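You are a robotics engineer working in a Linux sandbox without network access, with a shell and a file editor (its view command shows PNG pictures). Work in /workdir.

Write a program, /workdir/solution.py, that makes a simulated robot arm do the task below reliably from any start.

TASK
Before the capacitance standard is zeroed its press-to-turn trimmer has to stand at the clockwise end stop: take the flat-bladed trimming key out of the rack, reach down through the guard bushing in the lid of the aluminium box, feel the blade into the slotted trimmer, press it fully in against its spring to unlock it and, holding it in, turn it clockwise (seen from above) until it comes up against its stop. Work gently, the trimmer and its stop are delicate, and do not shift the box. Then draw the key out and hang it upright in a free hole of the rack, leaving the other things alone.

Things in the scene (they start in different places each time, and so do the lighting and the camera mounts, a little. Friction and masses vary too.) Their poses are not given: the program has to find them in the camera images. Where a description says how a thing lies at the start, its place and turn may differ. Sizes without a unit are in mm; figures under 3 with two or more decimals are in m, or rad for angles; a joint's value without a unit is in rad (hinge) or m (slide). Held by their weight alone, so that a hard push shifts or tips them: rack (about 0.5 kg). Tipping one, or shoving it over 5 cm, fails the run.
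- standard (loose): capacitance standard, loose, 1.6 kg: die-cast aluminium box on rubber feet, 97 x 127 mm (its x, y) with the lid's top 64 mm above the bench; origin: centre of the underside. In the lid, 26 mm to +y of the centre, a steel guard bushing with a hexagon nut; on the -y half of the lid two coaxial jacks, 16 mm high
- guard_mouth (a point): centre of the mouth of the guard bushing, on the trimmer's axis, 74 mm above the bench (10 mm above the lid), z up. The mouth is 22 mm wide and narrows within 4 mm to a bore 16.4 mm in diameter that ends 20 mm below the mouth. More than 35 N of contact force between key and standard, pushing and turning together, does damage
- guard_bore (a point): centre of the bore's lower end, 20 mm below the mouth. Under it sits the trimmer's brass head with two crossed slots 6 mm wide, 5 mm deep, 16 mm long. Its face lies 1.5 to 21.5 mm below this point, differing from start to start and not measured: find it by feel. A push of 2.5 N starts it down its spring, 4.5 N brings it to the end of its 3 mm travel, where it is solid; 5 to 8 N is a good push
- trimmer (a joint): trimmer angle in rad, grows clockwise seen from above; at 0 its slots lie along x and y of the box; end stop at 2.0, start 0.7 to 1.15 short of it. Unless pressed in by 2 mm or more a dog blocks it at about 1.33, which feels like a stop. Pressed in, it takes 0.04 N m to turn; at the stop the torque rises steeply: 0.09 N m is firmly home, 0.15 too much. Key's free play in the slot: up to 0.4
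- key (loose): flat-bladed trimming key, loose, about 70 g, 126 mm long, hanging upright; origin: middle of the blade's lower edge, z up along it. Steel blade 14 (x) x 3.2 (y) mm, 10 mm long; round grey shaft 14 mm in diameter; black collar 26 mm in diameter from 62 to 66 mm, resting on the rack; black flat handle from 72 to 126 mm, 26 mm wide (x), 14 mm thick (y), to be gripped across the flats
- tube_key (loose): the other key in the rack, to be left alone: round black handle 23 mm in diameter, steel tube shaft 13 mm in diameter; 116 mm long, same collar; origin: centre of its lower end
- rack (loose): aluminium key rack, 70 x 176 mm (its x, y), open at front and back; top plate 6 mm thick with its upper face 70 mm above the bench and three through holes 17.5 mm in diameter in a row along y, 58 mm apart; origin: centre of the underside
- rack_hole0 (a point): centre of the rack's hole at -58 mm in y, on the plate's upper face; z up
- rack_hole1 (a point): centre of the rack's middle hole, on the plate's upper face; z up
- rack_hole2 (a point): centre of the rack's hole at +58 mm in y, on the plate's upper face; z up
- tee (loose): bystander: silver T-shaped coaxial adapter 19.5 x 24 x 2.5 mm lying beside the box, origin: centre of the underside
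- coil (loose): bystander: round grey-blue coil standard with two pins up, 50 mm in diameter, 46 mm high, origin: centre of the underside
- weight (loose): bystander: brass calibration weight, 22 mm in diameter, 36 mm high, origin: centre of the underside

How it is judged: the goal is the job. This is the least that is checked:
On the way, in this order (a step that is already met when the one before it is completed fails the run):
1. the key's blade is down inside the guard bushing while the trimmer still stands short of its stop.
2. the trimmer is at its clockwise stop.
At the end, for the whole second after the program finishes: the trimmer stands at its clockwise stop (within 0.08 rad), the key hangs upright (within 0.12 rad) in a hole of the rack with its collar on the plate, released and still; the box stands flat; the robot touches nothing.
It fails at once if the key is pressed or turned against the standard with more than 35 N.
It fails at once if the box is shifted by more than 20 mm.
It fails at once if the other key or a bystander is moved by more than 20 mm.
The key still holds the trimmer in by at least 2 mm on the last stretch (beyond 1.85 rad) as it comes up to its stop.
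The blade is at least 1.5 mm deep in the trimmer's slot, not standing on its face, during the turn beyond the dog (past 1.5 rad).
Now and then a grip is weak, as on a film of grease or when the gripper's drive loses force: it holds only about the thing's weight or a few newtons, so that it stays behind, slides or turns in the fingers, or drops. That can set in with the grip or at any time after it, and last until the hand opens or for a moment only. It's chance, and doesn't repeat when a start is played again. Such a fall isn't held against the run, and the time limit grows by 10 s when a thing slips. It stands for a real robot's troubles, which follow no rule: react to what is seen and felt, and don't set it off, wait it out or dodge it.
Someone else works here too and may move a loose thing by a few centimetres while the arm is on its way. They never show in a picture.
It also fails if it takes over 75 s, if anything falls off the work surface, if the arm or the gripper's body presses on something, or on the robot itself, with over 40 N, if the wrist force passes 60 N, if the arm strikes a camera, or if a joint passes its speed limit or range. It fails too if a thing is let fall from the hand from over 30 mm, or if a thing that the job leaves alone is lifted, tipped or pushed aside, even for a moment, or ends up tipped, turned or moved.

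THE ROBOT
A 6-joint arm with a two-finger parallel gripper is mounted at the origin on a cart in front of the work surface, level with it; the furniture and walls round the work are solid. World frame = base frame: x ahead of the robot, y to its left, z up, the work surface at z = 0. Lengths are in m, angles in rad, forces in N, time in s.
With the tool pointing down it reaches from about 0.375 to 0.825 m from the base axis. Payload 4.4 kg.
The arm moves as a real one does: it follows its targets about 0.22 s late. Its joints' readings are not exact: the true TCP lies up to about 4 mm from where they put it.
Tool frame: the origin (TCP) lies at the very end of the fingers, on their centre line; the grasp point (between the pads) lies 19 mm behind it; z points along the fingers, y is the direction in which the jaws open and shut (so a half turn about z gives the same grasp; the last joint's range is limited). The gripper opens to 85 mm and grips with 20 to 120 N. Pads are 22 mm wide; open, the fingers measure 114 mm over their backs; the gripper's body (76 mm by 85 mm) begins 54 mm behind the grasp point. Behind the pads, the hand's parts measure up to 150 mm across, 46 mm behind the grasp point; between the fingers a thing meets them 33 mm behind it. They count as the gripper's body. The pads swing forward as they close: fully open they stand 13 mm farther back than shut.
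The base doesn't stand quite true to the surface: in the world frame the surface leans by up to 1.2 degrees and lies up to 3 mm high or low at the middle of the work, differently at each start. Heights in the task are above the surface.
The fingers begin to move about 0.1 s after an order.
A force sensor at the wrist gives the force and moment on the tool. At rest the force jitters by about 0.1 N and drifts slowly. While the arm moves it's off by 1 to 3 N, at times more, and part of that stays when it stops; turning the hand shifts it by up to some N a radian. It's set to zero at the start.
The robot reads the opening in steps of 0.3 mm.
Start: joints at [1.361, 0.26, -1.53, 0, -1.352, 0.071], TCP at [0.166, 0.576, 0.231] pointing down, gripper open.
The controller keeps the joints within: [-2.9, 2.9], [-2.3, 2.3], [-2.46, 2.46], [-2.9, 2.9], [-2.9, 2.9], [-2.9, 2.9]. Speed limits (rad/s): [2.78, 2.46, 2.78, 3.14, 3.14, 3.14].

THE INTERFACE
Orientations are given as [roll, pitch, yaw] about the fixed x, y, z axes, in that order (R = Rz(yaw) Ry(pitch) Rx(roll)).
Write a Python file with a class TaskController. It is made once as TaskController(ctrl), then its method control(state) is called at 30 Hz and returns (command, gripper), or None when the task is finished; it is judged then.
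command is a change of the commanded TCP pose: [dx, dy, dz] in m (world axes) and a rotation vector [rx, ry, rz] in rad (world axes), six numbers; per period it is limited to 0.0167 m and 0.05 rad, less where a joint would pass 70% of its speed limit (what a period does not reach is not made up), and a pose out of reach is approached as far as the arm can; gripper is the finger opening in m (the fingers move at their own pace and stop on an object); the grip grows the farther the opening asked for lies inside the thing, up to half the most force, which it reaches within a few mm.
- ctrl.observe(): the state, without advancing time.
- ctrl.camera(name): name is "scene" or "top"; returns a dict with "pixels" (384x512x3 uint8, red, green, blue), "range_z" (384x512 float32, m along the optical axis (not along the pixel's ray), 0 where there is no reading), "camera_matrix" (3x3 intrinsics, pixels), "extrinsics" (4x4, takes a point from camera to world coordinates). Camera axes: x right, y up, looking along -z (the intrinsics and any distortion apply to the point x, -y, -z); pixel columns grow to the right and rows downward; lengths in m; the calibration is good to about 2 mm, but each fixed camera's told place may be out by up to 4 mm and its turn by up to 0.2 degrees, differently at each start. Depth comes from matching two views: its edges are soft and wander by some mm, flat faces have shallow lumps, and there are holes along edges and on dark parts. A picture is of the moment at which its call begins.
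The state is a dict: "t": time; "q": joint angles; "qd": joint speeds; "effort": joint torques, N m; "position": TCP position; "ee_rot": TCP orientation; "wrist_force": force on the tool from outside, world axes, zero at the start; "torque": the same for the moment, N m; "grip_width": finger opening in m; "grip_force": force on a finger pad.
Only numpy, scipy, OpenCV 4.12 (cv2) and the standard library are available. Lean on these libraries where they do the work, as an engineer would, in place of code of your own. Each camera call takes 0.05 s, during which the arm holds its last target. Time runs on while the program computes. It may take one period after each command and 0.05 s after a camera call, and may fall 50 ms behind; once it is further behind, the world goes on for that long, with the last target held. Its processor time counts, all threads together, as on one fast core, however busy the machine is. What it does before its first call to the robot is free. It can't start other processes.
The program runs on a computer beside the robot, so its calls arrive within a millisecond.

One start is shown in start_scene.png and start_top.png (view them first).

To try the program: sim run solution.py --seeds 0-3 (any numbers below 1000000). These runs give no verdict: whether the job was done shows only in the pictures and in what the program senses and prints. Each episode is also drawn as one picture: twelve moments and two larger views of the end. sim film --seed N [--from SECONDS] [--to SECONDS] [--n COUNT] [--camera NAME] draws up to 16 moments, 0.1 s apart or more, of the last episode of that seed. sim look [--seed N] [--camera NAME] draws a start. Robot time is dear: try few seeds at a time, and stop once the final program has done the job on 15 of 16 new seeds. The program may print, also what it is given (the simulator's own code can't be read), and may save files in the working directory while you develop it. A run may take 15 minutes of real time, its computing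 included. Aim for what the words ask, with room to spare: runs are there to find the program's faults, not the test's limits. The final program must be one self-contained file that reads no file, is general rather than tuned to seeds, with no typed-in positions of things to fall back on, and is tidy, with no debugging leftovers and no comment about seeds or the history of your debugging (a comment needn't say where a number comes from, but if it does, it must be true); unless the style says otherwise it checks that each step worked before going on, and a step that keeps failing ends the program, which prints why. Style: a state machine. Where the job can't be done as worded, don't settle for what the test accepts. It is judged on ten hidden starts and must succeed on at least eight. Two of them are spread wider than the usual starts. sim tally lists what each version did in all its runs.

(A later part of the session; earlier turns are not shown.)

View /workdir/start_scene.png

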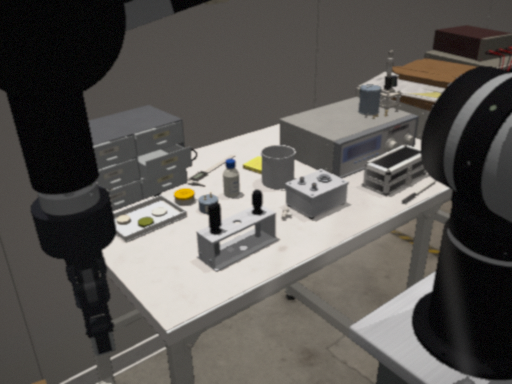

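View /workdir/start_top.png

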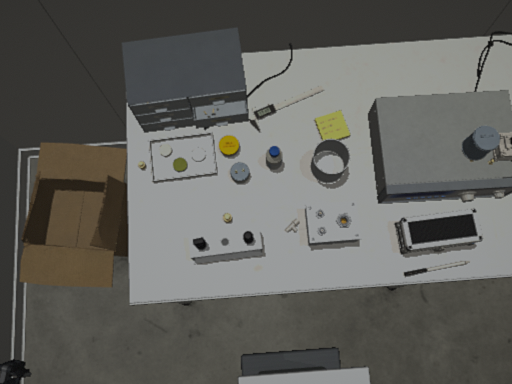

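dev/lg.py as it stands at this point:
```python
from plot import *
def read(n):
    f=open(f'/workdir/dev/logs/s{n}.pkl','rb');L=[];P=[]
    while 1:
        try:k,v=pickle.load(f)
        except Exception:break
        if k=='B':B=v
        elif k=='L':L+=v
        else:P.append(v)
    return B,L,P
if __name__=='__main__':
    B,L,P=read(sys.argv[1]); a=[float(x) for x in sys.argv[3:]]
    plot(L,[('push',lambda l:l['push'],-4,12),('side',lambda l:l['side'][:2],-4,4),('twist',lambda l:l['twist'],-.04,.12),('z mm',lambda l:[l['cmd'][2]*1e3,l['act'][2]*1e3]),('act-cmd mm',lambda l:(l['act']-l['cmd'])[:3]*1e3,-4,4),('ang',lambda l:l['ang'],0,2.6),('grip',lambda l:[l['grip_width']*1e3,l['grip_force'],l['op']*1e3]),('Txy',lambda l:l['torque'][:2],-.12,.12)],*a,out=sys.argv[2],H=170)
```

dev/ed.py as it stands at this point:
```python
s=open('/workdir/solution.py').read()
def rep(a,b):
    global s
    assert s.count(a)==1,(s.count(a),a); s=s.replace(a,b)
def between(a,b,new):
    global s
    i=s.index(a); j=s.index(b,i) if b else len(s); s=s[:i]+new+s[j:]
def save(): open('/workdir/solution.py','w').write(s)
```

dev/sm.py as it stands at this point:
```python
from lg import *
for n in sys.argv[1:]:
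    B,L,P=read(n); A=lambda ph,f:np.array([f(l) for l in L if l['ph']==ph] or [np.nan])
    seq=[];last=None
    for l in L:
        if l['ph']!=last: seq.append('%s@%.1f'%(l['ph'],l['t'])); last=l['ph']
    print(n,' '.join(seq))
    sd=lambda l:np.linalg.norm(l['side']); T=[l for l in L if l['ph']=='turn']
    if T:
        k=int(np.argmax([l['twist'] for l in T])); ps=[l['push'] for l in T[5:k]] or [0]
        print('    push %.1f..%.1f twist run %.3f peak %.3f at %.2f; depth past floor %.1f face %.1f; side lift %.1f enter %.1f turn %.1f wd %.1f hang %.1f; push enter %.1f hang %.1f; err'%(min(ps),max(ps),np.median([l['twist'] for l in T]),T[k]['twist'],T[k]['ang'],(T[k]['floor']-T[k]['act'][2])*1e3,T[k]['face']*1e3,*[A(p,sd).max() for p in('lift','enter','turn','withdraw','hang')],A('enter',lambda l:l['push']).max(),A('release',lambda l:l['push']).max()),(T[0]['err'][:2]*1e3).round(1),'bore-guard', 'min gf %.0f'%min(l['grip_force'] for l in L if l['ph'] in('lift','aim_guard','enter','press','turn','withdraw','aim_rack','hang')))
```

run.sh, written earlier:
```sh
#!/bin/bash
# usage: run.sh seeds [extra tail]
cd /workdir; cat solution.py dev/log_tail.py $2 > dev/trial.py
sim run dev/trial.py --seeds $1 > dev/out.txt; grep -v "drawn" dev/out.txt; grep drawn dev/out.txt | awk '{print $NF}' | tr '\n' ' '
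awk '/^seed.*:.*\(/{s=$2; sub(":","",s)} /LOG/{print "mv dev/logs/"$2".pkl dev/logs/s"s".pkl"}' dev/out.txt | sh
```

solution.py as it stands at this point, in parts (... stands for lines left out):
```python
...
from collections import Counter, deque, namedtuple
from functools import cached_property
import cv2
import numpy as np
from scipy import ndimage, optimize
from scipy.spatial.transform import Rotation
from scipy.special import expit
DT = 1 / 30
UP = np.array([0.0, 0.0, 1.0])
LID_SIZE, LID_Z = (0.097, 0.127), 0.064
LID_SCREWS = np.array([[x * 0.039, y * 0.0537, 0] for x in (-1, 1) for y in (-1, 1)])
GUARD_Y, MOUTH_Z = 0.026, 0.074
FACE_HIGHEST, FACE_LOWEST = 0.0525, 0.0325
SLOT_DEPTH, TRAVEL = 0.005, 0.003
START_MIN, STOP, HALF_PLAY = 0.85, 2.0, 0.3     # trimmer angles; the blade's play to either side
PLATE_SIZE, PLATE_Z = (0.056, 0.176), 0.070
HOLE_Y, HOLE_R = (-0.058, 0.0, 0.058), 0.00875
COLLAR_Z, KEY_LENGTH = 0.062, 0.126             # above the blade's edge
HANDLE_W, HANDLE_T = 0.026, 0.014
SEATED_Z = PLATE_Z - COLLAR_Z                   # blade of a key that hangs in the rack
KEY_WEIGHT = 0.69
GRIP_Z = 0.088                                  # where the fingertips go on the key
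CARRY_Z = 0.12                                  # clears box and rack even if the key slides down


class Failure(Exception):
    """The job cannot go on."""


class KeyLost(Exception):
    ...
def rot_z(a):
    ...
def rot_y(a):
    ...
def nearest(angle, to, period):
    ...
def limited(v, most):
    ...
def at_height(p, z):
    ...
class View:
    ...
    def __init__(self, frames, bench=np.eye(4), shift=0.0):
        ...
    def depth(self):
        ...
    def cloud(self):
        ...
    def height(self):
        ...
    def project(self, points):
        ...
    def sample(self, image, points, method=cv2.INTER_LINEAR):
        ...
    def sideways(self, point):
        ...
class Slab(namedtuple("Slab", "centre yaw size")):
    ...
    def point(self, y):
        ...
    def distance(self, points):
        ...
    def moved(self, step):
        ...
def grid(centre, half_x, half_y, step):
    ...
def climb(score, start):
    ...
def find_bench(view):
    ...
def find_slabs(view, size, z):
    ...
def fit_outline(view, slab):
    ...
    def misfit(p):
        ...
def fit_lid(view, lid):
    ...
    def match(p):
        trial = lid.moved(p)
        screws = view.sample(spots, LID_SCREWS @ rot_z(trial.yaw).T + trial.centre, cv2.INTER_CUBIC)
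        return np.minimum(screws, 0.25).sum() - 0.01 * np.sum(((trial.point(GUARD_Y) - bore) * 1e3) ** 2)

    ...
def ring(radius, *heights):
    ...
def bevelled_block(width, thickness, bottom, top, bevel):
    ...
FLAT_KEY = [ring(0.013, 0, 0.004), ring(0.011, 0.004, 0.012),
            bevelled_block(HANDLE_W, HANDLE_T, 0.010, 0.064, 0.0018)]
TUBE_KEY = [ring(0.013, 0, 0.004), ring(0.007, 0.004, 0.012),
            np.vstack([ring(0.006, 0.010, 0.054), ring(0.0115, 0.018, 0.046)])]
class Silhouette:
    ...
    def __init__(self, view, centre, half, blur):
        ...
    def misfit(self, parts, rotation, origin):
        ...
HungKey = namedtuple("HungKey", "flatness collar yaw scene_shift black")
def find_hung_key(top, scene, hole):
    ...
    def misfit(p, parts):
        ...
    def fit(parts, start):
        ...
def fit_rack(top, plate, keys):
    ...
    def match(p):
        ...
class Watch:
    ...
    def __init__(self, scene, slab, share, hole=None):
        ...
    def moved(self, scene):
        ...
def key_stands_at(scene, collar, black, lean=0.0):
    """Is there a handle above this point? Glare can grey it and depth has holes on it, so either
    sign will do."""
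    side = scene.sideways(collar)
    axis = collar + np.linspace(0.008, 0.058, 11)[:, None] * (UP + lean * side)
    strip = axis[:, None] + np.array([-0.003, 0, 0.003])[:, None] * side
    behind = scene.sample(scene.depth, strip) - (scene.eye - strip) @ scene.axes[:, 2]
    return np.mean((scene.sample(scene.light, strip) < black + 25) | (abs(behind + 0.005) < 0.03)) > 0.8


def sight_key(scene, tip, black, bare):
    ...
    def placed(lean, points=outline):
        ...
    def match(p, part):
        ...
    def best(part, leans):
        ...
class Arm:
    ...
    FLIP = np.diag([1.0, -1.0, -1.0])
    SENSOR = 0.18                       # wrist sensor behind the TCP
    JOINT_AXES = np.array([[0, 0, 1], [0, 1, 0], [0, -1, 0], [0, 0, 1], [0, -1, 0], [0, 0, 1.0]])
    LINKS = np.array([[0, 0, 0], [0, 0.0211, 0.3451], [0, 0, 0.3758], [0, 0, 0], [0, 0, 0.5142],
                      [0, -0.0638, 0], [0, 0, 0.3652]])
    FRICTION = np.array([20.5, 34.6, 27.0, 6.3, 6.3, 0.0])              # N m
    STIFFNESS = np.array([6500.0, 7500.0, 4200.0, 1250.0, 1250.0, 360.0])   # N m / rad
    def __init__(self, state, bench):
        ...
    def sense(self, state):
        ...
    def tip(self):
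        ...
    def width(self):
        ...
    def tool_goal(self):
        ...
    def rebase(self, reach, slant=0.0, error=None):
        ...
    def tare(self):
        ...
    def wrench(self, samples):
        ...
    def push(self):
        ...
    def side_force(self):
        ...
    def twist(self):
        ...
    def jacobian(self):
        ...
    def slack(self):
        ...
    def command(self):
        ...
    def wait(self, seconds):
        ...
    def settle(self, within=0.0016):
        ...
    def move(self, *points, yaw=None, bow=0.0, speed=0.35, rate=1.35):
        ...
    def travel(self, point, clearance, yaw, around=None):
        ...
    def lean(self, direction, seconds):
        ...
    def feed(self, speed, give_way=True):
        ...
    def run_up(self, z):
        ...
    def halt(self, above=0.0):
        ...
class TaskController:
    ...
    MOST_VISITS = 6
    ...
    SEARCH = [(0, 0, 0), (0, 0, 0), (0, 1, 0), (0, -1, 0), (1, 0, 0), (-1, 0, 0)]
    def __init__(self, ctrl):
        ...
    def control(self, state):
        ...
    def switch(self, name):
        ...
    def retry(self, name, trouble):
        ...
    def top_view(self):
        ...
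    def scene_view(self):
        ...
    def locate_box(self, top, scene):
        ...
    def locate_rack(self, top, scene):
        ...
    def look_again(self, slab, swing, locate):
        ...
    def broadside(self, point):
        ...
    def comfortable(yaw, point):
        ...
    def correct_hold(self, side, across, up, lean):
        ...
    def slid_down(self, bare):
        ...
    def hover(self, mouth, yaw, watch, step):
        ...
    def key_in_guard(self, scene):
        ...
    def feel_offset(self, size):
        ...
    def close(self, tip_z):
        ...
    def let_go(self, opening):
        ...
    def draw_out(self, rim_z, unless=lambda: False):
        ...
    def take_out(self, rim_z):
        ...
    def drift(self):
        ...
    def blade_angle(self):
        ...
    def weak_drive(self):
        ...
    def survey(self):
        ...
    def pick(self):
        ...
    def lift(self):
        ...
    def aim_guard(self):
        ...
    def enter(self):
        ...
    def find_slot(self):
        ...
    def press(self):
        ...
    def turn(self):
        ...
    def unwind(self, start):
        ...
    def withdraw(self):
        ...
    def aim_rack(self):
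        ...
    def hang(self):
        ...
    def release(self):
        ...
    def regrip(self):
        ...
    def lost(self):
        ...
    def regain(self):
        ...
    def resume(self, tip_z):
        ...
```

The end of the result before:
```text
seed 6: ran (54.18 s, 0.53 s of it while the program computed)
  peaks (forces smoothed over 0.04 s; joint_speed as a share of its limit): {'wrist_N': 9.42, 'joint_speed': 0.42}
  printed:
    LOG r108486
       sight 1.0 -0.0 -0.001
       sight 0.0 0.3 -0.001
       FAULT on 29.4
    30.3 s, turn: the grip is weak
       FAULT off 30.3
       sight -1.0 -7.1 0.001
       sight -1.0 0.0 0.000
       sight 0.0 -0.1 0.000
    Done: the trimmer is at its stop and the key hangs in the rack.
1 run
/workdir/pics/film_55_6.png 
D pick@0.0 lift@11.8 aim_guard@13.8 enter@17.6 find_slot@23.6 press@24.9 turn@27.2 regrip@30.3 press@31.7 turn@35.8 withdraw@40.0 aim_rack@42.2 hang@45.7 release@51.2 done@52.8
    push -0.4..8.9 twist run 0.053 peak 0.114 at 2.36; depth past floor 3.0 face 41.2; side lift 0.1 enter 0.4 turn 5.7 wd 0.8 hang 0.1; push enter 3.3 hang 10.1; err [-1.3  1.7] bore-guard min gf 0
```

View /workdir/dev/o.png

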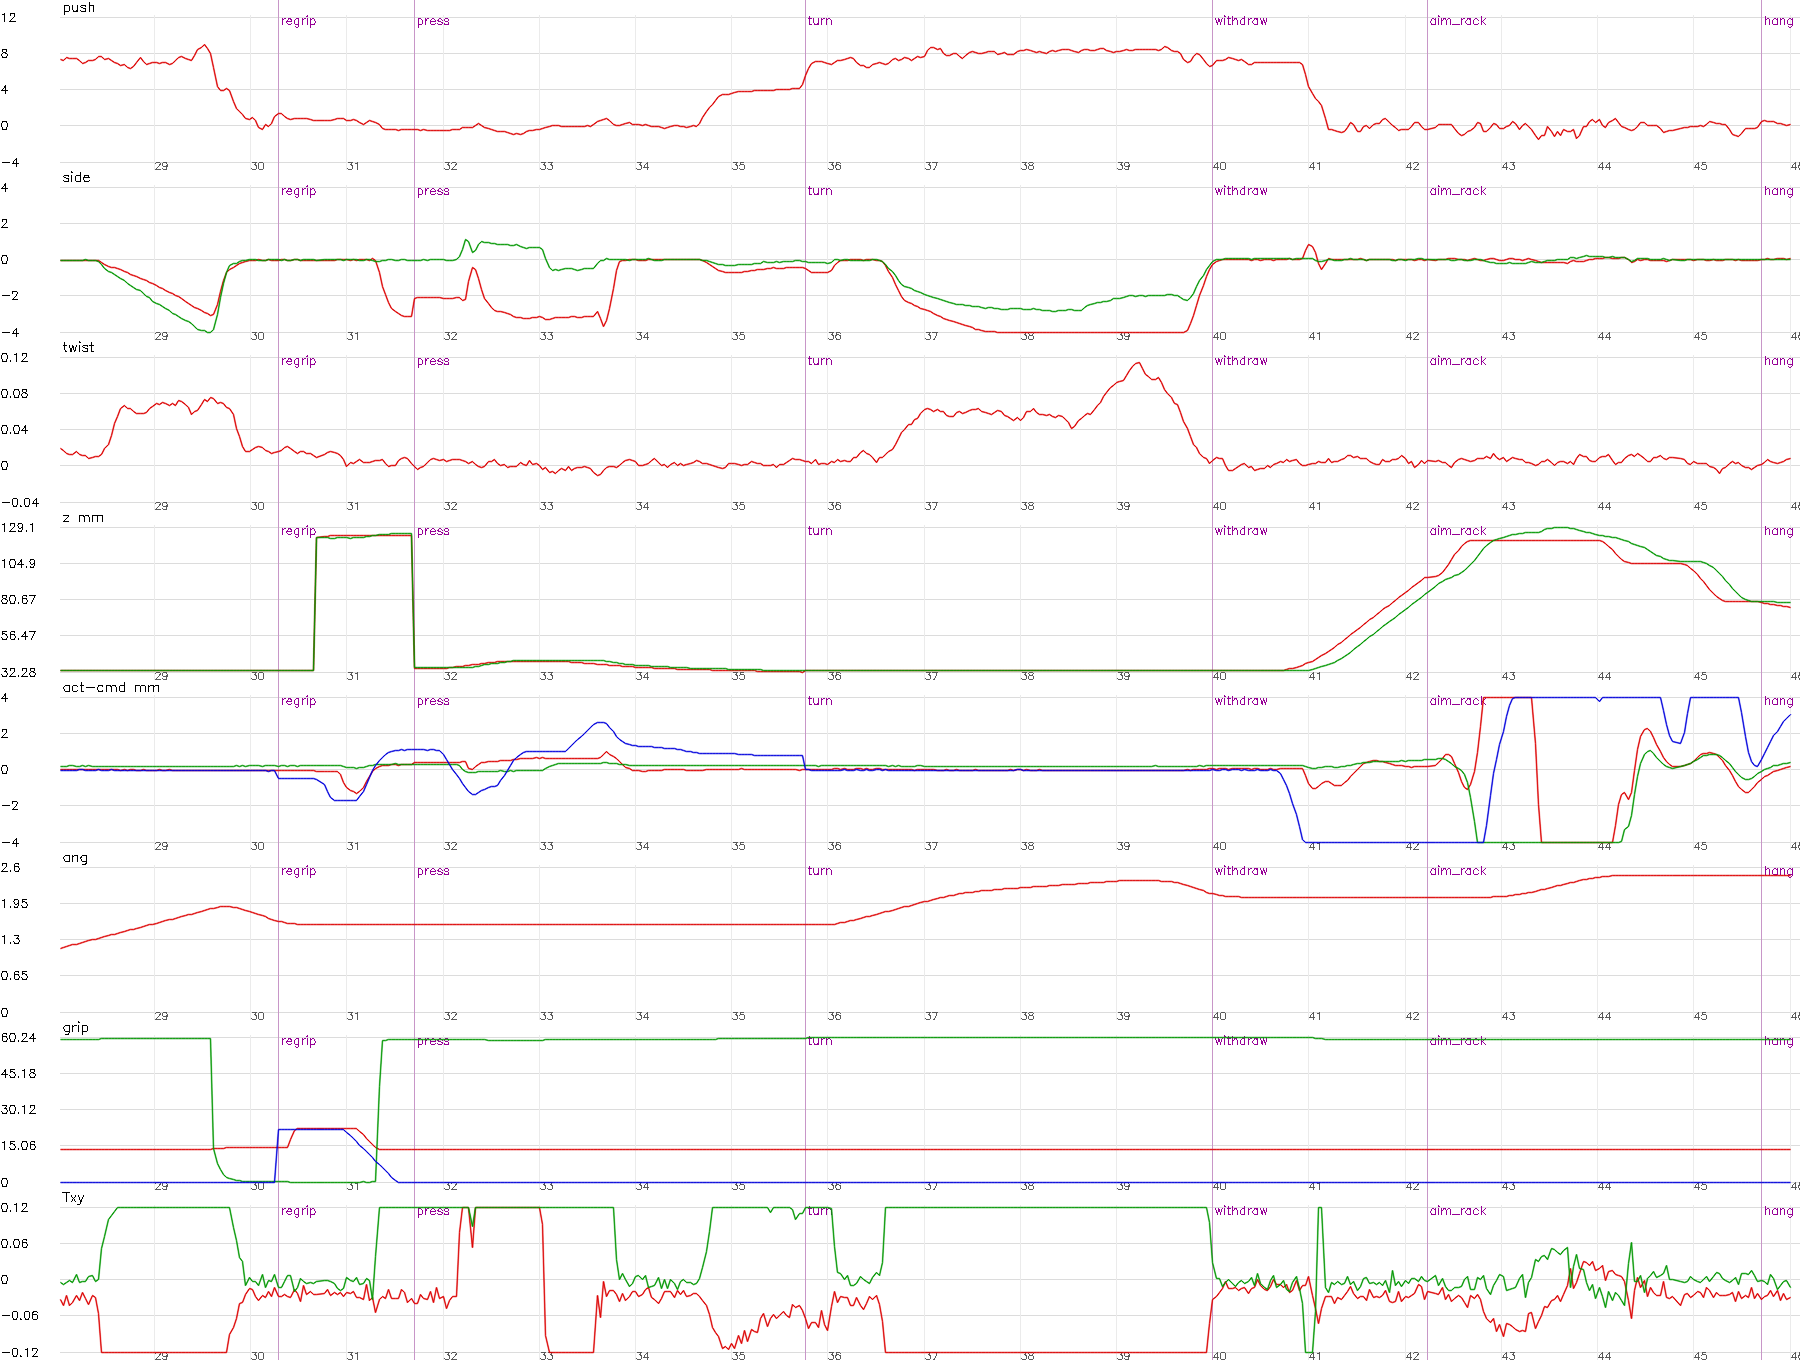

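```bash
cd /workdir && awk 'length>100{print FILENAME": "FNR": "length}' solution.py; python3 -m pyflakes solution.py 2>&1 | head; sed -n '617,$p' solution.py
```

```text
solution.py: 219: 105
solution.py: 354: 104
solution.py: 813: 104
solution.py: 906: 101

# ---------------------------------------------------------------------------------- the job

class TaskController:
    """A state machine. Each state is a generator that yields once per control period and returns
    the name of the next state."""

    MOST_VISITS = 6
    # Where to aim after so many misses of a hole. The first miss calls for a new look instead;
    # the search then begins along the line of sight, which is seen worst.
    SEARCH = [(0, 0, 0), (0, 0, 0), (0, 1, 0), (0, -1, 0), (1, 0, 0), (-1, 0, 0)]

    def __init__(self, ctrl):
        self.ctrl, self.arm = ctrl, None
        self.home = None                # where the hand hides nothing from the cameras
        self.scene_shift = None         # brings the scene camera into line with the top camera
        self.scene_eye = None
        self.black = None               # the handles' brightness in the scene camera
        self.box = self.box_watch = self.rack = self.rack_watch = None
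        self.key = self.hole = self.other_key = None
        self.confirmed = False          # two surveys running have found the key in the same place
        self.site = "rack"              # the hole that the key was last in: "rack" or "guard"
        self.holding = self.at_stop = False
        self.slid = 0.0                 # how far the key has moved up in the fingers
        self.distrust = False           # this grip has shown itself weak
        self.search_from = START_MIN - HALF_PLAY - 0.12     # blade angle short of any slot
        self.zero_yaw = None            # the hand's yaw at blade angle 0
        self.face = self.floor = None   # blade heights at which the spring begins to give
        self.misses = 0                 # at the hole now aimed for
        self.visits, self.trouble = Counter(), "no cause noted"
        self.name, self.task = "survey", self.survey()

    def control(self, state):
        if self.arm:
            self.arm.sense(state)
        try:
            while self.name != "done":
                try:
                    if self.holding and self.arm.width < HANDLE_T / 2:
                        raise KeyLost
                    self.distrust |= self.holding and self.weak_drive
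                    next(self.task)
                    return self.arm.command()
                except StopIteration as end:
                    self.switch(end.value)
                except KeyLost:
                    self.holding = False
                    self.switch(self.retry("lost", "the key left the fingers"))
            print("Done: the trimmer is at its stop and the key hangs in the rack.")
        except Failure as failure:
            print(f"Giving up in state '{self.name}': {failure}.")
        return None

    def switch(self, name):
        self.visits[name] += 1
        if self.visits[name] > self.MOST_VISITS:
            raise Failure(f"'{name}' keeps failing ({self.trouble})")
        self.arm.parked = name == "turn"
        self.name, self.task = name, None if name == "done" else getattr(self, name)()

    def retry(self, name, trouble):
        print(f"{self.arm.state['t']:.1f} s, {self.name}: {trouble}")
        self.trouble = trouble
        return name

    # ---- looking

    def top_view(self):
        return View([self.ctrl.camera("top") for _ in range(3)], self.arm.bench)

    def scene_view(self):
        shift = 0.0 if self.scene_shift is None else self.scene_shift
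        return View([self.ctrl.camera("scene")], self.arm.bench, shift)

    def locate_box(self, top, scene):
        for outline in find_slabs(top, LID_SIZE, LID_Z):
            lid = fit_lid(top, outline)
            if lid:
                self.box, self.box_watch = lid, Watch(scene, lid, 0.045)
                return True
        return False

    def locate_rack(self, top, scene):
        """Find the rack, what hangs in it, and the hole for the flat key."""
        for plate in find_slabs(top, PLATE_SIZE, PLATE_Z):
            keys = [find_hung_key(top, scene, plate.point(y)) for y in HOLE_Y]
            hung = sorted((key for key in keys if key), key=lambda key: key.flatness)
            if len(hung) == 2 or (len(hung) == 1 and hung[0].flatness < 0):
                break
        else:
            return False
        self.rack = fit_rack(top, plate, keys)
        self.other_key, self.key = hung[0].collar, hung[1] if len(hung) == 2 else None
        # An empty hole's place is known best next to the tube key.
        self.hole = self.key.collar if self.key else min(
            (self.rack.point(y) for y, key in zip(HOLE_Y, keys) if not key),
            key=lambda hole: np.linalg.norm(hole - self.other_key))
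        self.rack_watch = Watch(scene, self.rack, 0.11, self.hole)
        if self.scene_shift is None:
            self.scene_shift = np.mean([key.scene_shift for key in hung], 0)
            self.black = max(key.black for key in hung)
        return True

    def look_again(self, slab, swing, locate):
        """Swing the arm, key in hand, out of the top camera's way and find a thing anew."""
        bearing = np.arctan2(slab.centre[1], slab.centre[0]) + swing
        yield from self.arm.travel(rot_z(bearing) @ [0.49, 0, 0.15], 0.15, self.arm.goal_yaw)
        if not locate(self.top_view(), self.scene_view()):
            self.retry(self.name, "a second look found nothing; keeping to the first")

    def broadside(self, point):
        """The yaw at which the scene camera sees a held key's flats."""
        ray = point - self.scene_eye
        return self.comfortable(np.arctan2(ray[0], -ray[1]), point)

    @staticmethod
    def comfortable(yaw, point):
        """Of the two yaws that give the same grasp, the one with room for a clockwise turn."""
        return nearest(yaw, np.arctan2(point[1], point[0]) + 1.1, np.pi)

    def correct_hold(self, side, across, up, lean):
        """Correct the working point by where the scene camera sees the key in the fingers.
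        True if the key has shifted in them."""
        arm = self.arm
        if abs(across) < 0.0035 and abs(up) < 0.0045 and abs(lean) < 0.04:
            # A key taken to be lower than it is only lands more softly.
            arm.rebase(arm.reach + (up - np.clip(up, -0.001, 0.003)) * UP @ arm.axes, arm.slant,
                       arm.error + 0.7 * (across + 0.015 * lean) * side)
            return False
        flats = rot_z(arm.yaw)[:, 0]
        facing = flats @ side
        arm.rebase(arm.reach + (across / facing * flats + up * UP) @ arm.axes,
                   arm.slant + lean / facing)
        self.slid += up
        return True

    def slid_down(self, bare):
        """Does the scene camera show the key lower in the fingers than it was gripped?"""
        arm = self.arm
        seen = sight_key(self.scene_view(), arm.tip, self.black, bare)
        if seen is None or seen[1] > -0.005:
            return False
        arm.rebase(arm.reach + seen[1] * UP @ arm.axes, arm.slant)
        self.distrust, self.misses = True, 0
        return True

    def hover(self, mouth, yaw, watch, step):
        """Bring the blade over a hole, or `step` beside that after a miss. False if the thing
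        with the hole has been moved."""
        arm = self.arm
        yield from arm.travel(mouth + 0.035 * UP, CARRY_Z, yaw, around=self.other_key)
        for _ in range(3):
            scene = self.scene_view()
            if watch.moved(scene):
                self.misses = 1
                return False
            seen = sight_key(scene, arm.tip, self.black, 0.052)
            if seen is None or not self.correct_hold(scene.sideways(arm.tip), *seen):
                break
            self.misses = 0
            yield from arm.move(mouth + 0.025 * UP, speed=0.08)
            yield from arm.settle()
        aside = step * rot_z(yaw) @ self.SEARCH[self.misses % len(self.SEARCH)]
        # A key that was not seen may hang low, so it feels its way down from higher up.
        yield from arm.move(mouth + aside + (0.009 if seen else 0.025) * UP, speed=0.08)
        yield from arm.settle()
        arm.tare()
        return True

    def key_in_guard(self, scene):
        """The height of the blade of a key that stands in the bushing, or None."""
        tip = at_height(self.box.point(GUARD_Y), (FACE_HIGHEST + FACE_LOWEST) / 2)
        seen = sight_key(scene, tip, self.black, 0.02)
        if seen is None:
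            return None
        across, up, lean = seen
        collar = tip + (across + COLLAR_Z * lean) * scene.sideways(tip) + (COLLAR_Z + up) * UP
        if not key_stands_at(scene, collar, self.black, lean):
            return None
        return np.clip(tip[2] + up, FACE_LOWEST - SLOT_DEPTH, FACE_HIGHEST)

    # ---- feeling

    def feel_offset(self, size):
        """Close the jaws until one pad nudges the key; the wrist's moment tells which. Returns
        where the key stood and how far the nudge has shifted it."""
        arm = self.arm
        while arm.state["grip_force"] < 0.02 and arm.width > size + 0.001:
            speed = 0.045 if arm.opening > size + 0.017 else 0.015
            arm.opening = max(arm.opening - speed * DT, size + 0.0004)
            yield
        middle, gap, before = arm.tip, arm.width, np.mean(list(arm.wrenches)[:-1], 0)
        arm.opening = gap + 0.004
        yield from arm.wait(3 * DT)
        moment = (arm.wrench(4) + arm.zero - before)[3:] @ arm.axes[:, 0]
        towards, offset = np.sign(moment) * arm.axes[:, 1], max(gap - size, 0) / 2
        return middle + offset * towards, -min((gap - arm.width) / 2 + 0.0003, offset, 0.0017) * towards

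    def close(self, tip_z):
        """Grip a key whose blade is at this height, with the joints ready to lift it."""
        arm = self.arm
        arm.tare()
        arm.zero[2] -= KEY_WEIGHT
        while arm.opening > 0:
            arm.opening = max(arm.opening - (0.1 if arm.opening > 0.026 else 0.04) * DT, 0.0)
            yield from arm.lean(UP, DT)
        yield from arm.lean(UP, 0.15)
        self.holding = abs(arm.width - HANDLE_T) < 0.003
        self.slid, self.distrust = 0.0, False
        if self.holding:
            arm.rebase((tip_z - arm.tip[2]) * UP)
        else:
            yield from self.let_go(0.044)
        return self.holding

    def let_go(self, opening):
        self.holding, self.arm.opening = False, opening
        yield from self.arm.wait(0.4)
        self.arm.rebase(np.zeros(3))

    def draw_out(self, rim_z, unless=lambda: False):
        """Raise the blade clear of a hole, giving way to its wall."""
        arm, speed, start = self.arm, 0.004, self.arm.tip[2]
        while arm.goal[2] < rim_z + 0.02 and not unless():
            speed = min(speed + 0.07 * DT, 0.05)
            if arm.push < -15:
                raise Failure("the key is jammed")
            arm.feed(speed, give_way=start + 0.003 < arm.tip[2] < rim_z)
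            yield

    def take_out(self, rim_z):
        """Draw the key out to carry it. False if the grip proves weak: the arm is then ready to
        put it back."""
        arm = self.arm
        yield from self.draw_out(rim_z, unless=lambda: self.distrust)
        self.misses = 0
        if not self.distrust and not self.slid_down(0.052):
            return True
        yield from arm.wait(0.3)
        yield from arm.lean(-UP, 0.5)
        return False

    def drift(self):
        """Let the zero of the push follow the sensor while the key touches nothing."""
        arm = self.arm
        if abs(arm.push) < 0.9 and np.linalg.norm(arm.side_force) < 0.35:
            arm.zero[2] += 0.06 * arm.push

    @property
    def blade_angle(self):
        """The blade's angle on the trimmer's scale."""
        return self.zero_yaw - self.arm.yaw

    @property
    def weak_drive(self):
        return self.arm.state["grip_force"] < 48

    # ---- states

    def survey(self):
        if self.arm is None:
            frames = [self.ctrl.camera("top") for _ in range(3)]
            self.arm = Arm(self.ctrl.observe(), find_bench(View(frames)))
            self.home, top = self.arm.goal.copy(), View(frames, self.arm.bench)
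        else:
            yield from self.arm.travel(self.home, 0.2, self.comfortable(self.arm.yaw, self.home))
            top = self.top_view()
        scene, before = self.scene_view(), self.key
        self.scene_eye = scene.eye
        if not self.locate_rack(top, scene):
            return self.retry("survey", "the rack with the tube key is not to be seen")
        if not self.locate_box(top, scene):
            return self.retry("survey", "the box is not to be seen")
        if self.key:
            self.confirmed = bool(before) and np.linalg.norm(before.collar - self.hole) < 0.004
            return "done" if self.at_stop else "pick"
        if self.key_in_guard(scene) is not None:
            self.site = "guard"
            return "regain"
        return self.retry("survey", "the key is neither in the rack nor in the bushing")

    def pick(self):
        """Centre the fingers on the handle by feel, across its edges and then across its flats,
        so that the key turns about the wrist's own axis; then grip it."""
        arm, key = self.arm, self.key
        grasp = at_height(key.collar, SEATED_Z + GRIP_Z)
        yaw = self.comfortable(key.yaw, grasp)
        crowded = np.linalg.norm(self.other_key - key.collar) < 0.08
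        arm.opening = 0.050 if crowded else 0.060
        yield from arm.travel(at_height(grasp, SEATED_Z + KEY_LENGTH + 0.018), 0.17, yaw - np.pi / 2)
        scene = self.scene_view()
        if self.rack_watch.moved(scene) or not (
                self.confirmed or key_stands_at(scene, key.collar, self.black)):
            return self.retry("survey", "the rack or the key has been moved")
        yield from arm.move(grasp, speed=0.1)
        yield from arm.settle()
        stood, nudged = yield from self.feel_offset(HANDLE_W)
        arm.opening = 0.052
        yield from arm.wait(0.1)
        yield from arm.move(at_height(stood + nudged, grasp[2]), yaw=yaw)
        arm.opening = 0.044
        yield from arm.settle()
        stood, _ = yield from self.feel_offset(HANDLE_T)
        stood += arm.axes[:, 0] * ((arm.goal - stood) @ arm.axes[:, 0])
        yield from arm.move(at_height(stood, grasp[2]), speed=0.015)
        yield from arm.settle(0.0007)
        arm.rebase(np.zeros(3), error=arm.error + at_height(key.collar + nudged - stood, 0))
        self.site = "rack"
        if not (yield from self.close(SEATED_Z)):
            return self.retry("survey", "the fingers did not close on the handle's flats")
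        return "lift"

    def lift(self):
        if (yield from self.take_out(PLATE_Z)):
            return "aim_guard"
        return self.retry("hang", "the grip is weak")

    def aim_guard(self):
        if self.misses == 1:
            yield from self.look_again(self.box, 0.55, self.locate_box)
        mouth = at_height(self.box.point(GUARD_Y), MOUTH_Z)
        yaw = nearest(self.box.yaw - self.search_from, self.broadside(mouth), np.pi / 2)
        self.zero_yaw, self.floor = yaw + self.search_from, None
        if (yield from self.hover(mouth, yaw, self.box_watch, 0.004)):
            return "enter"
        return self.retry("aim_guard", "the box has been moved")

    def enter(self):
        """Go down the bushing until the blade rests lightly on the trimmer's spring."""
        arm, heights, stalled = self.arm, deque(maxlen=3), 0.0
        while arm.tip[2] > FACE_HIGHEST + 0.005:
            blocked = arm.push > min(1.7 + np.linalg.norm(arm.side_force), 4.0)
            if blocked:
                arm.halt()
                stalled += DT
            if arm.push > 14 or stalled > 0.7:
                arm.halt(0.001)
                self.misses += 1
                if self.slid_down(0.02) and arm.tip[2] < FACE_HIGHEST + 0.004:
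                    self.site = "guard"
                    return self.retry("regrip", "the key has slid down onto the trimmer")
                yield from self.draw_out(MOUTH_Z)
                return self.retry("aim_guard", "the blade missed the bushing")
            self.drift()
            arm.feed(0.0 if blocked else -0.008)
            yield
        self.site, self.misses = "guard", 0
        # A weak grip slides before the spring gives, but it is relieved of the key's weight.
        while not heights or arm.push < (0.9 if self.weak_drive else
                                         1.6 + 0.3 * np.linalg.norm(arm.side_force)):
            if arm.tip[2] < FACE_LOWEST - SLOT_DEPTH - 0.005:
                if self.box_watch.moved(self.scene_view()):
                    yield from self.draw_out(MOUTH_Z)
                    self.misses = 1
                    return self.retry("aim_guard", "the blade went down beside the box")
                return self.retry("regrip", "no trimmer felt: the key slides in the fingers")
            heights.append(arm.tip[2])
            self.drift()
            arm.feed(-0.007)
            yield
        if self.distrust or abs(self.slid) > 0.006 or abs(arm.slant) > 0.05:
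            return self.retry("regrip", "the grip is weak or has slipped")
        self.face = np.mean(heights)
        arm.halt(self.face - 0.0017 - arm.tip[2])
        yield from arm.wait(0.25)
        if arm.push < 1.2:
            return self.retry("enter", "that touch was not the trimmer")
        return "find_slot"

    def find_slot(self):
        """Turn on the trimmer's face until the spring snaps a slot up around the blade."""
        arm = self.arm
        resting = arm.wrench(4)[2]
        while arm.push > min(resting / 2, 1.5):
            if arm.twist > 0.035:
                self.floor = self.face
                arm.goal_yaw = arm.yaw + 0.12
                return "press"
            if self.blade_angle > self.search_from + np.pi / 2 + 0.1 or arm.state["q"][5] > 2.7:
                yield from self.draw_out(MOUTH_Z)
                return self.retry("aim_guard", "no slot found")
            arm.goal_yaw -= 0.4 * DT
            yield
        self.floor = self.face - SLOT_DEPTH
        return "press"

    def press(self):
        """Go on to the solid end of the spring's travel. The arm is stiff, so the speed at which
        it arrives there sets the push."""
        arm, solid = self.arm, self.floor - TRAVEL
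        if arm.tip[2] < self.floor + 0.001:
            yield from arm.run_up(self.floor + 0.0025)
        while arm.push < 9.0:
            if arm.tip[2] < solid + 0.0008 and arm.push > max(5.2, arm.wrench(10)[2] + 0.7):
                break
            if arm.tip[2] < solid - 0.003 or self.distrust:
                return self.retry("regrip", "the push does not build up: the grip is weak")
            self.drift()
            speed = np.interp(arm.goal[2] - solid, [0.0002, 0.003], [0.0014, 0.005])
            arm.feed(-speed, give_way=False)
            yield
        self.floor = arm.tip[2] + TRAVEL
        arm.halt()
        return "turn"

    def turn(self):
        """Turn clockwise, watching the push, until the moment rises steeply."""
        arm = self.arm
        yield from arm.wait(0.1)
        # The sensor's zero shifts as the hand turns, so the rise is taken over the running moment.
        start, running = self.blade_angle, deque([max(arm.twist, -0.01) + 0.052] * 10, maxlen=45)
        while True:
            # The blade meets the stop at this angle, or a quarter turn on in the other slot.
            angle = self.zero_yaw - arm.goal_yaw
            stop = max(nearest(STOP + HALF_PLAY, angle + 0.5, np.pi / 2), STOP + HALF_PLAY)
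            if self.distrust:
                yield from self.unwind(start)
                return self.retry("regrip", "the grip is weak")
            if not 3.9 < arm.push < 16:
                trouble = f"the push has gone to {arm.push:.1f} N"
                yield from self.unwind(start)
                return self.retry("press", trouble)
            if arm.twist > np.median(running) + 0.036:
                break
            if angle > start + 2.0 or arm.state["q"][5] > 2.8:
                yield from self.unwind(start)
                return self.retry("regrip", "no stop where it should be")
            if self.blade_angle > start + 2 * HALF_PLAY:
                running.append(arm.twist)
            arm.goal_yaw -= np.interp(stop - angle, [0.1, 0.25], [0.12, 0.45]) * DT
            yield
        at_stop = self.blade_angle > stop - 0.12
        arm.goal_yaw = arm.yaw - 0.002
        if at_stop:
            yield from arm.wait(0.3)
        self.at_stop = at_stop and arm.twist > np.median(running) + 0.015
        yield from self.unwind(start)
        return "withdraw" if self.at_stop else self.retry("regrip", "blocked short of the stop")

    def unwind(self, start):
        """Turn back to the middle of the blade's play in the slot, but not past `start`."""
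        arm = self.arm
        back = np.clip(self.blade_angle - start, 0.02, HALF_PLAY)
        arm.goal_yaw = arm.yaw + 0.02
        yield from arm.move(arm.goal, yaw=arm.yaw + back, rate=0.8)
        self.search_from = self.zero_yaw - arm.goal_yaw

    def withdraw(self):
        yield from self.arm.lean(UP, 0.7)
        if (yield from self.take_out(MOUTH_Z)):
            return "aim_rack"
        return self.retry("enter", "the grip is weak")

    def aim_rack(self):
        if self.misses == 1:
            yield from self.look_again(self.rack, -0.75, self.locate_rack)
        yaw = nearest(self.broadside(self.hole), np.clip(self.arm.yaw, -0.8, 1.8), np.pi)
        yaw = np.clip(self.arm.yaw, yaw - 0.4, yaw + 0.4)
        if (yield from self.hover(self.hole, yaw, self.rack_watch, 0.0025)):
            return "hang"
        return self.retry("aim_rack", "the rack has been moved")

    def hang(self):
        """Lower the key until its collar lands: slowly while the blade and the shaft's shoulder
        pass the rim and again at the end, or all the way if it may have slid."""
        arm = self.arm
        while arm.push < 2.0 + 0.5 * np.linalg.norm(arm.side_force):
            if arm.tip[2] < SEATED_Z - 0.004:
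                break
            between = 0.011 if self.distrust else 0.022
            speed = np.interp(arm.goal[2], [SEATED_Z + 0.001, SEATED_Z + 0.008, 0.050, 0.055],
                              [0.003, between, between, 0.011])
            self.drift()
            arm.feed(-speed)
            yield
        arm.halt(0.0005)
        # A key that has slid down in the fingers lands early, but never as early as this.
        if arm.tip[2] > SEATED_Z + 0.028 or (
                arm.push < 1.0 and self.rack_watch.moved(self.scene_view())):
            yield from self.draw_out(PLATE_Z)
            self.misses += 1
            return self.retry("aim_rack", "the key missed the hole")
        self.site = "rack"
        return "release" if self.at_stop else "regrip"

    def release(self):
        arm = self.arm
        if self.holding:
            yield from self.let_go(0.044)
            yield from arm.move(at_height(arm.goal, 0.17), speed=0.15)
            yield from arm.settle()
        if not key_stands_at(self.scene_view(), self.hole, self.black):
            return self.retry("survey", "the key does not hang upright in its hole")
        return "done"

    def regrip(self):
        """Open the hand a little on a key that rests in a hole, and take a fresh grip."""
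        arm = self.arm
        arm.halt(0.0005)
        tip = at_height(self.hole, SEATED_Z)
        if self.site == "guard":
            tip = at_height(self.box.point(GUARD_Y), max(arm.tip[2], FACE_LOWEST - SLOT_DEPTH))
        yield from self.let_go(0.022)
        if self.site == "guard":
            tip[2] = self.key_in_guard(self.scene_view()) or tip[2]
        yield from arm.move(tip + GRIP_Z * UP, speed=0.06)
        yield from arm.settle()
        return (yield from self.resume(tip[2]))

    def lost(self):
        """The key is gone from the fingers. It may have stayed in the hole beneath them."""
        arm = self.arm
        yield from self.let_go(0.044)
        scene = self.scene_view()
        if key_stands_at(scene, self.hole, self.black) and arm.tip[2] > 0.13:
            self.site = "rack"
        elif self.key_in_guard(scene) is not None:
            self.site = "guard"
        else:
            return "survey"
        return "release" if self.at_stop and self.site == "rack" else "regain"

    def regain(self):
        """Come down on a key that stands in a hole. In the bushing it leans, so the jaws first
        push it upright across the handle's edges."""
        arm, yaw = self.arm, self.arm.goal_yaw
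        if self.site == "rack":
            tip = at_height(self.hole, SEATED_Z)
            yield from arm.travel(tip + GRIP_Z * UP, 0.16, yaw)
            return (yield from self.resume(SEATED_Z))
        tip = at_height(self.box.point(GUARD_Y), self.key_in_guard(self.scene_view()) or 0.04)
        across = yaw - np.copysign(np.pi / 2, yaw - np.arctan2(tip[1], tip[0]))
        arm.opening, self.floor = 0.080, None
        yield from arm.travel(tip + (KEY_LENGTH + 0.015) * UP, 0.19, across)
        yield from arm.move(tip + GRIP_Z * UP, speed=0.1)
        yield from arm.settle()
        while arm.opening > HANDLE_W + 0.001 and arm.state["grip_force"] < 3:
            arm.opening -= 0.05 * DT
            yield
        yield from arm.wait(0.25)
        arm.opening = 0.062
        yield from arm.move(arm.goal, yaw=yaw)
        yield from arm.settle()
        return (yield from self.resume(tip[2]))

    def resume(self, tip_z):
        """Grip the key between the fingers and name the state that carries on from there."""
        arm = self.arm
        if not (yield from self.close(tip_z)):
            return self.retry("survey", "the fingers did not close on the handle's flats")
        if self.site == "rack":
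            return "lift"
        if self.at_stop:
            return "withdraw"
        if self.floor is not None:      # the blade rests in its slot, perhaps with less travel left
            self.floor = tip_z + 0.001
            return "press"
        yield from arm.run_up(tip_z + 0.004)
        return "enter"
```

```bash
cd /workdir/dev && python3 - <<'EOF'
import sys
sys.argv=['x']
from lg import *
sys.path.insert(0,'/workdir')
import solution as S
B,L,P=read('D')
eye=[p for p in P if p[1]=='scene'][0][4]['extrinsics'][:3,3]; print('eye',eye)
for l in L[::150]: print(l['ph'],np.round(l['q'][5],2), np.round(np.arctan2(l['position'][1],l['position'][0])-l['act'][3],2))
for x in (.38,.5,.65,.8):
    row=[]
    for y in (-.5,-.35,-.2,0,.2,.35,.5):
        p=np.array([x,y,.07]); ray=p-eye; b=np.arctan2(y,x)
        yaw=S.TaskController.comfortable(np.arctan2(ray[0],-ray[1]),p)
        row.append('%.2f..%.2f'%(b-yaw-.785,b-yaw+.785+1.9))
    print(x,row)
for n in range(16):
    try: B,L,P=read(n)
    except: continue
    g=[l for l in L if l['ph']=='enter']; k=[l for l in L if l['ph']=='lift']
    if g: print(n,'guard',g[0]['act'][:2].round(2),'key',k[0]['act'][:2].round(2),'q6',np.round([min(l['q'][5] for l in L),max(l['q'][5] for l in L)],2))
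EOF
```

```text
eye [-0.25977033  0.73237722  0.67956583]
pick 0.07 -0.0
pick 0.44 0.38
pick -1.14 -1.2
aim_guard -0.31 -0.4
enter -0.23 -0.32
press 0.27 0.19
regrip 0.9 0.81
turn 0.9 0.81
withdraw 1.39 1.31
hang 2.25 2.19
hang 2.25 2.19
0.38 ['-2.18..1.29', '-2.06..1.41', '-1.87..1.60', '-1.50..1.97', '-1.18..2.29', '-1.07..2.40', '-1.09..2.38']
0.5 ['-2.12..1.35', '-2.01..1.46', '-1.85..1.62', '-1.59..1.88', '-1.36..2.11', '-1.28..2.19', '-1.27..2.20']
0.65 ['-2.08..1.39', '-1.98..1.49', '-1.86..1.61', '-1.68..1.79', '-1.53..1.94', '-1.46..2.01', '-1.45..2.02']
0.8 ['-2.05..1.42', '-1.97..1.50', '-1.88..1.59', '-1.75..1.72', '-1.65..1.82', '-1.60..1.87', '-1.58..1.89']
0 guard [0.63 0.02] key [0.52 0.28] q6 [-1.56  0.81]
2 guard [0.52 0.02] key [0.56 0.28] q6 [-0.51  2.16]
3 guard [ 0.48 -0.15] key [0.54 0.33] q6 [-0.78  2.24]
4 guard [ 0.43 -0.01] key [0.53 0.16] q6 [-1.01  1.69]
5 guard [0.47 0.06] key [0.47 0.35] q6 [-2.36  1.16]
6 guard [0.47 0.02] key [0.52 0.31] q6 [-1.14  2.25]
7 guard [ 0.57 -0.03] key [0.54 0.13] q6 [-1.15  2.15]
11 guard [ 0.52 -0.12] key [0.44 0.12] q6 [-1.15  0.62]
12 guard [ 0.44 -0.03] key [0.45 0.11] q6 [-1.16  2.22]
13 guard [ 0.46 -0.18] key [0.46 0.1 ] q6 [-1.26  2.16]
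14 guard [ 0.53 -0.01] key [0.43 0.26] q6 [-0.97  2.38]
15 guard [ 0.47 -0.08] key [0.46 0.07] q6 [-1.51  2.08]
```

```bash
cd /workdir/dev && cat > e24.py <<'EOF'
from ed import *
rep('''CARRY_Z = 0.12                                  # clears box and rack even if the key slides down
''','''CARRY_Z = 0.132                                 # the blade passes just above the tube key
''')
rep('''        return np.minimum(screws, 0.25).sum() - 0.01 * np.sum(((trial.point(GUARD_Y) - bore) * 1e3) ** 2)
''','''        off = (trial.point(GUARD_Y) - bore) * 1e3
        return np.minimum(screws, 0.25).sum() - 0.01 * off @ off
''')
rep('''    return np.mean((scene.sample(scene.light, strip) < black + 25) | (abs(behind + 0.005) < 0.03)) > 0.8
''','''    dark = scene.sample(scene.light, strip) < black + 25
    return np.mean(dark | (abs(behind + 0.005) < 0.03)) > 0.8
''')
rep('''        return middle + offset * towards, -min((gap - arm.width) / 2 + 0.0003, offset, 0.0017) * towards
''','''        nudge = min((gap - arm.width) / 2 + 0.0003, offset, 0.0017)
        return middle + offset * towards, -nudge * towards
''')
rep('''        yield from arm.travel(at_height(grasp, SEATED_Z + KEY_LENGTH + 0.018), 0.17, yaw - np.pi / 2)
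''','''        above = at_height(grasp, SEATED_Z + KEY_LENGTH + 0.018)
        yield from arm.travel(above, 0.17, yaw - np.pi / 2)
''')
rep('''    def retry(self, name, trouble):
        print(f"{self.arm.state['t']:.1f} s, {self.name}: {trouble}")
        self.trouble = trouble
        return name
''','''    def note(self, trouble):
        print(f"{self.arm.state['t']:.1f} s, {self.name}: {trouble}")
        self.trouble = trouble

    def retry(self, name, trouble):
        self.note(trouble)
        return name
''')
rep('''self.retry(self.name, "a second look found nothing; keeping to the first")''','''self.note("a second look found nothing; keeping to the first")''')
rep('''        self.face = self.floor = None   # blade heights at which the spring begins to give
''','''        self.face = None                # blade height at which the spring begins to give ...
        self.floor = None               # ... and the same in the slot, once the blade is in it
''')
rep('''    def lift(self):
''','''    def lift(self):
        """Take the key out of the rack, or hang it back for a fresh grip."""
''')
rep('''    def aim_guard(self):
''','''    def aim_guard(self):
        """Carry the key to the bushing, turned so that the blade will land between the slots."""
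''')
rep('''    def withdraw(self):
''','''    def withdraw(self):
        """Take the key out of the bushing, or stand it back in it for a fresh grip."""
''')
rep('''    def aim_rack(self):
''','''    def aim_rack(self):
        """Carry the key to its hole, with its flats towards the scene camera."""
''')
rep('''    def release(self):
''','''    def release(self):
        """Let go, rise clear and check that the key hangs in its hole."""
''')
rep('''    def survey(self):
''','''    def survey(self):
        """Find the rack, the box and the key while the arm is out of the way."""
''')
save()
EOF
python3 e24.py; cd ..; awk 'length>100{print FNR": "length}' solution.py; python3 -c "import solution"; cd dev; ./run.sh 100-103; echo; python3 sm.py 100 101 102 103
```

```text
seed 100: ran (47.73 s, 0.4 s of it while the program computed)
  peaks (forces smoothed over 0.04 s; joint_speed as a share of its limit): {'wrist_N': 9.55, 'joint_speed': 0.41}
  printed:
    LOG r36489
       sight 0.0 0.5 -0.004
       sight -1.0 1.7 -0.000
       sight 0.1 -0.3 -0.004
       sight 0.0 -0.0 -0.004
    Done: the trimmer is at its stop and the key hangs in the rack.
seed 101: ran (46.78 s, 0.44 s of it while the program computed)
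  peaks (forces smoothed over 0.04 s; joint_speed as a share of its limit): {'wrist_N': 11.57, 'joint_speed': 0.45}
  printed:
    LOG r166762
       sight 1.0 0.0 0.000
       sight -0.4 1.9 0.000
       sight -1.0 1.6 0.004
       sight 2.0 -0.2 -0.000
    Done: the trimmer is at its stop and the key hangs in the rack.
seed 102: ran (46.0 s, 0.37 s of it while the program computed)
  peaks (forces smoothed over 0.04 s; joint_speed as a share of its limit): {'wrist_N': 13.78, 'joint_speed': 0.42}
  printed:
    LOG r2658
       sight 1.0 -0.2 -0.000
       sight 0.0 -1.0 0.000
       sight -1.4 -1.1 0.012
       sight 0.0 -0.5 -0.000
    Done: the trimmer is at its stop and the key hangs in the rack.
seed 103: ran (48.52 s, 0.55 s of it while the program computed)
  peaks (forces smoothed over 0.04 s; joint_speed as a share of its limit): {'wrist_N': 13.34, 'joint_speed': 0.42}
  printed:
    LOG r140434
       sight -0.0 -0.5 0.000
       sight -0.5 -1.1 0.009
       sight -1.0 -1.5 0.001
       sight -2.0 -0.7 0.001
    Done: the trimmer is at its stop and the key hangs in the rack.
4 run
/workdir/pics/film_59_100.png /workdir/pics/film_59_101.png /workdir/pics/film_59_102.png /workdir/pics/film_59_103.png 
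100 pick@0.0 lift@11.3 aim_guard@13.3 enter@17.1 find_slot@24.1 press@25.3 turn@27.7 withdraw@33.2 aim_rack@35.6 hang@39.3 release@44.8 done@46.4
    push 6.1..7.7 twist run 0.036 peak 0.086 at 2.35; depth past floor 3.0 face 34.6; side lift 0.1 enter 0.8 turn 5.9 wd 0.9 hang 0.1; push enter 2.9 hang 10.9; err [-3.4 -3.4] bore-guard min gf 58
101 pick@0.0 lift@12.0 aim_guard@14.0 enter@18.1 find_slot@23.2 press@24.1 turn@26.4 withdraw@32.2 aim_rack@34.3 hang@38.4 release@43.8 done@45.4
    push 6.7..8.0 twist run 0.050 peak 0.117 at 2.34; depth past floor 3.0 face 48.7; side lift 0.9 enter 0.9 turn 2.2 wd 1.2 hang 0.2; push enter 3.2 hang 12.9; err [1.1 4.3] bore-guard min gf 58
102 pick@0.0 lift@11.6 aim_guard@13.6 enter@17.4 find_slot@23.3 press@24.5 turn@26.9 withdraw@32.4 aim_rack@34.6 hang@37.6 release@43.0 done@44.6
    push 6.7..9.1 twist run 0.040 peak 0.092 at 2.34; depth past floor 3.1 face 42.4; side lift 1.3 enter 1.1 turn 6.5 wd 3.1 hang 0.1; push enter 3.2 hang 12.8; err [3.3 4.5] bore-guard min gf 58
103 pick@0.0 lift@12.0 aim_guard@14.0 enter@18.5 find_slot@25.7 press@27.0 turn@29.4 withdraw@34.8 aim_rack@37.1 hang@40.1 release@45.6 done@47.2
    push 6.5..9.1 twist run 0.044 peak 0.110 at 2.34; depth past floor 3.0 face 33.3; side lift 1.2 enter 0.7 turn 6.2 wd 3.3 hang 0.9; push enter 3.2 hang 15.6; err [2.  9.9] bore-guard min gf 58
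```

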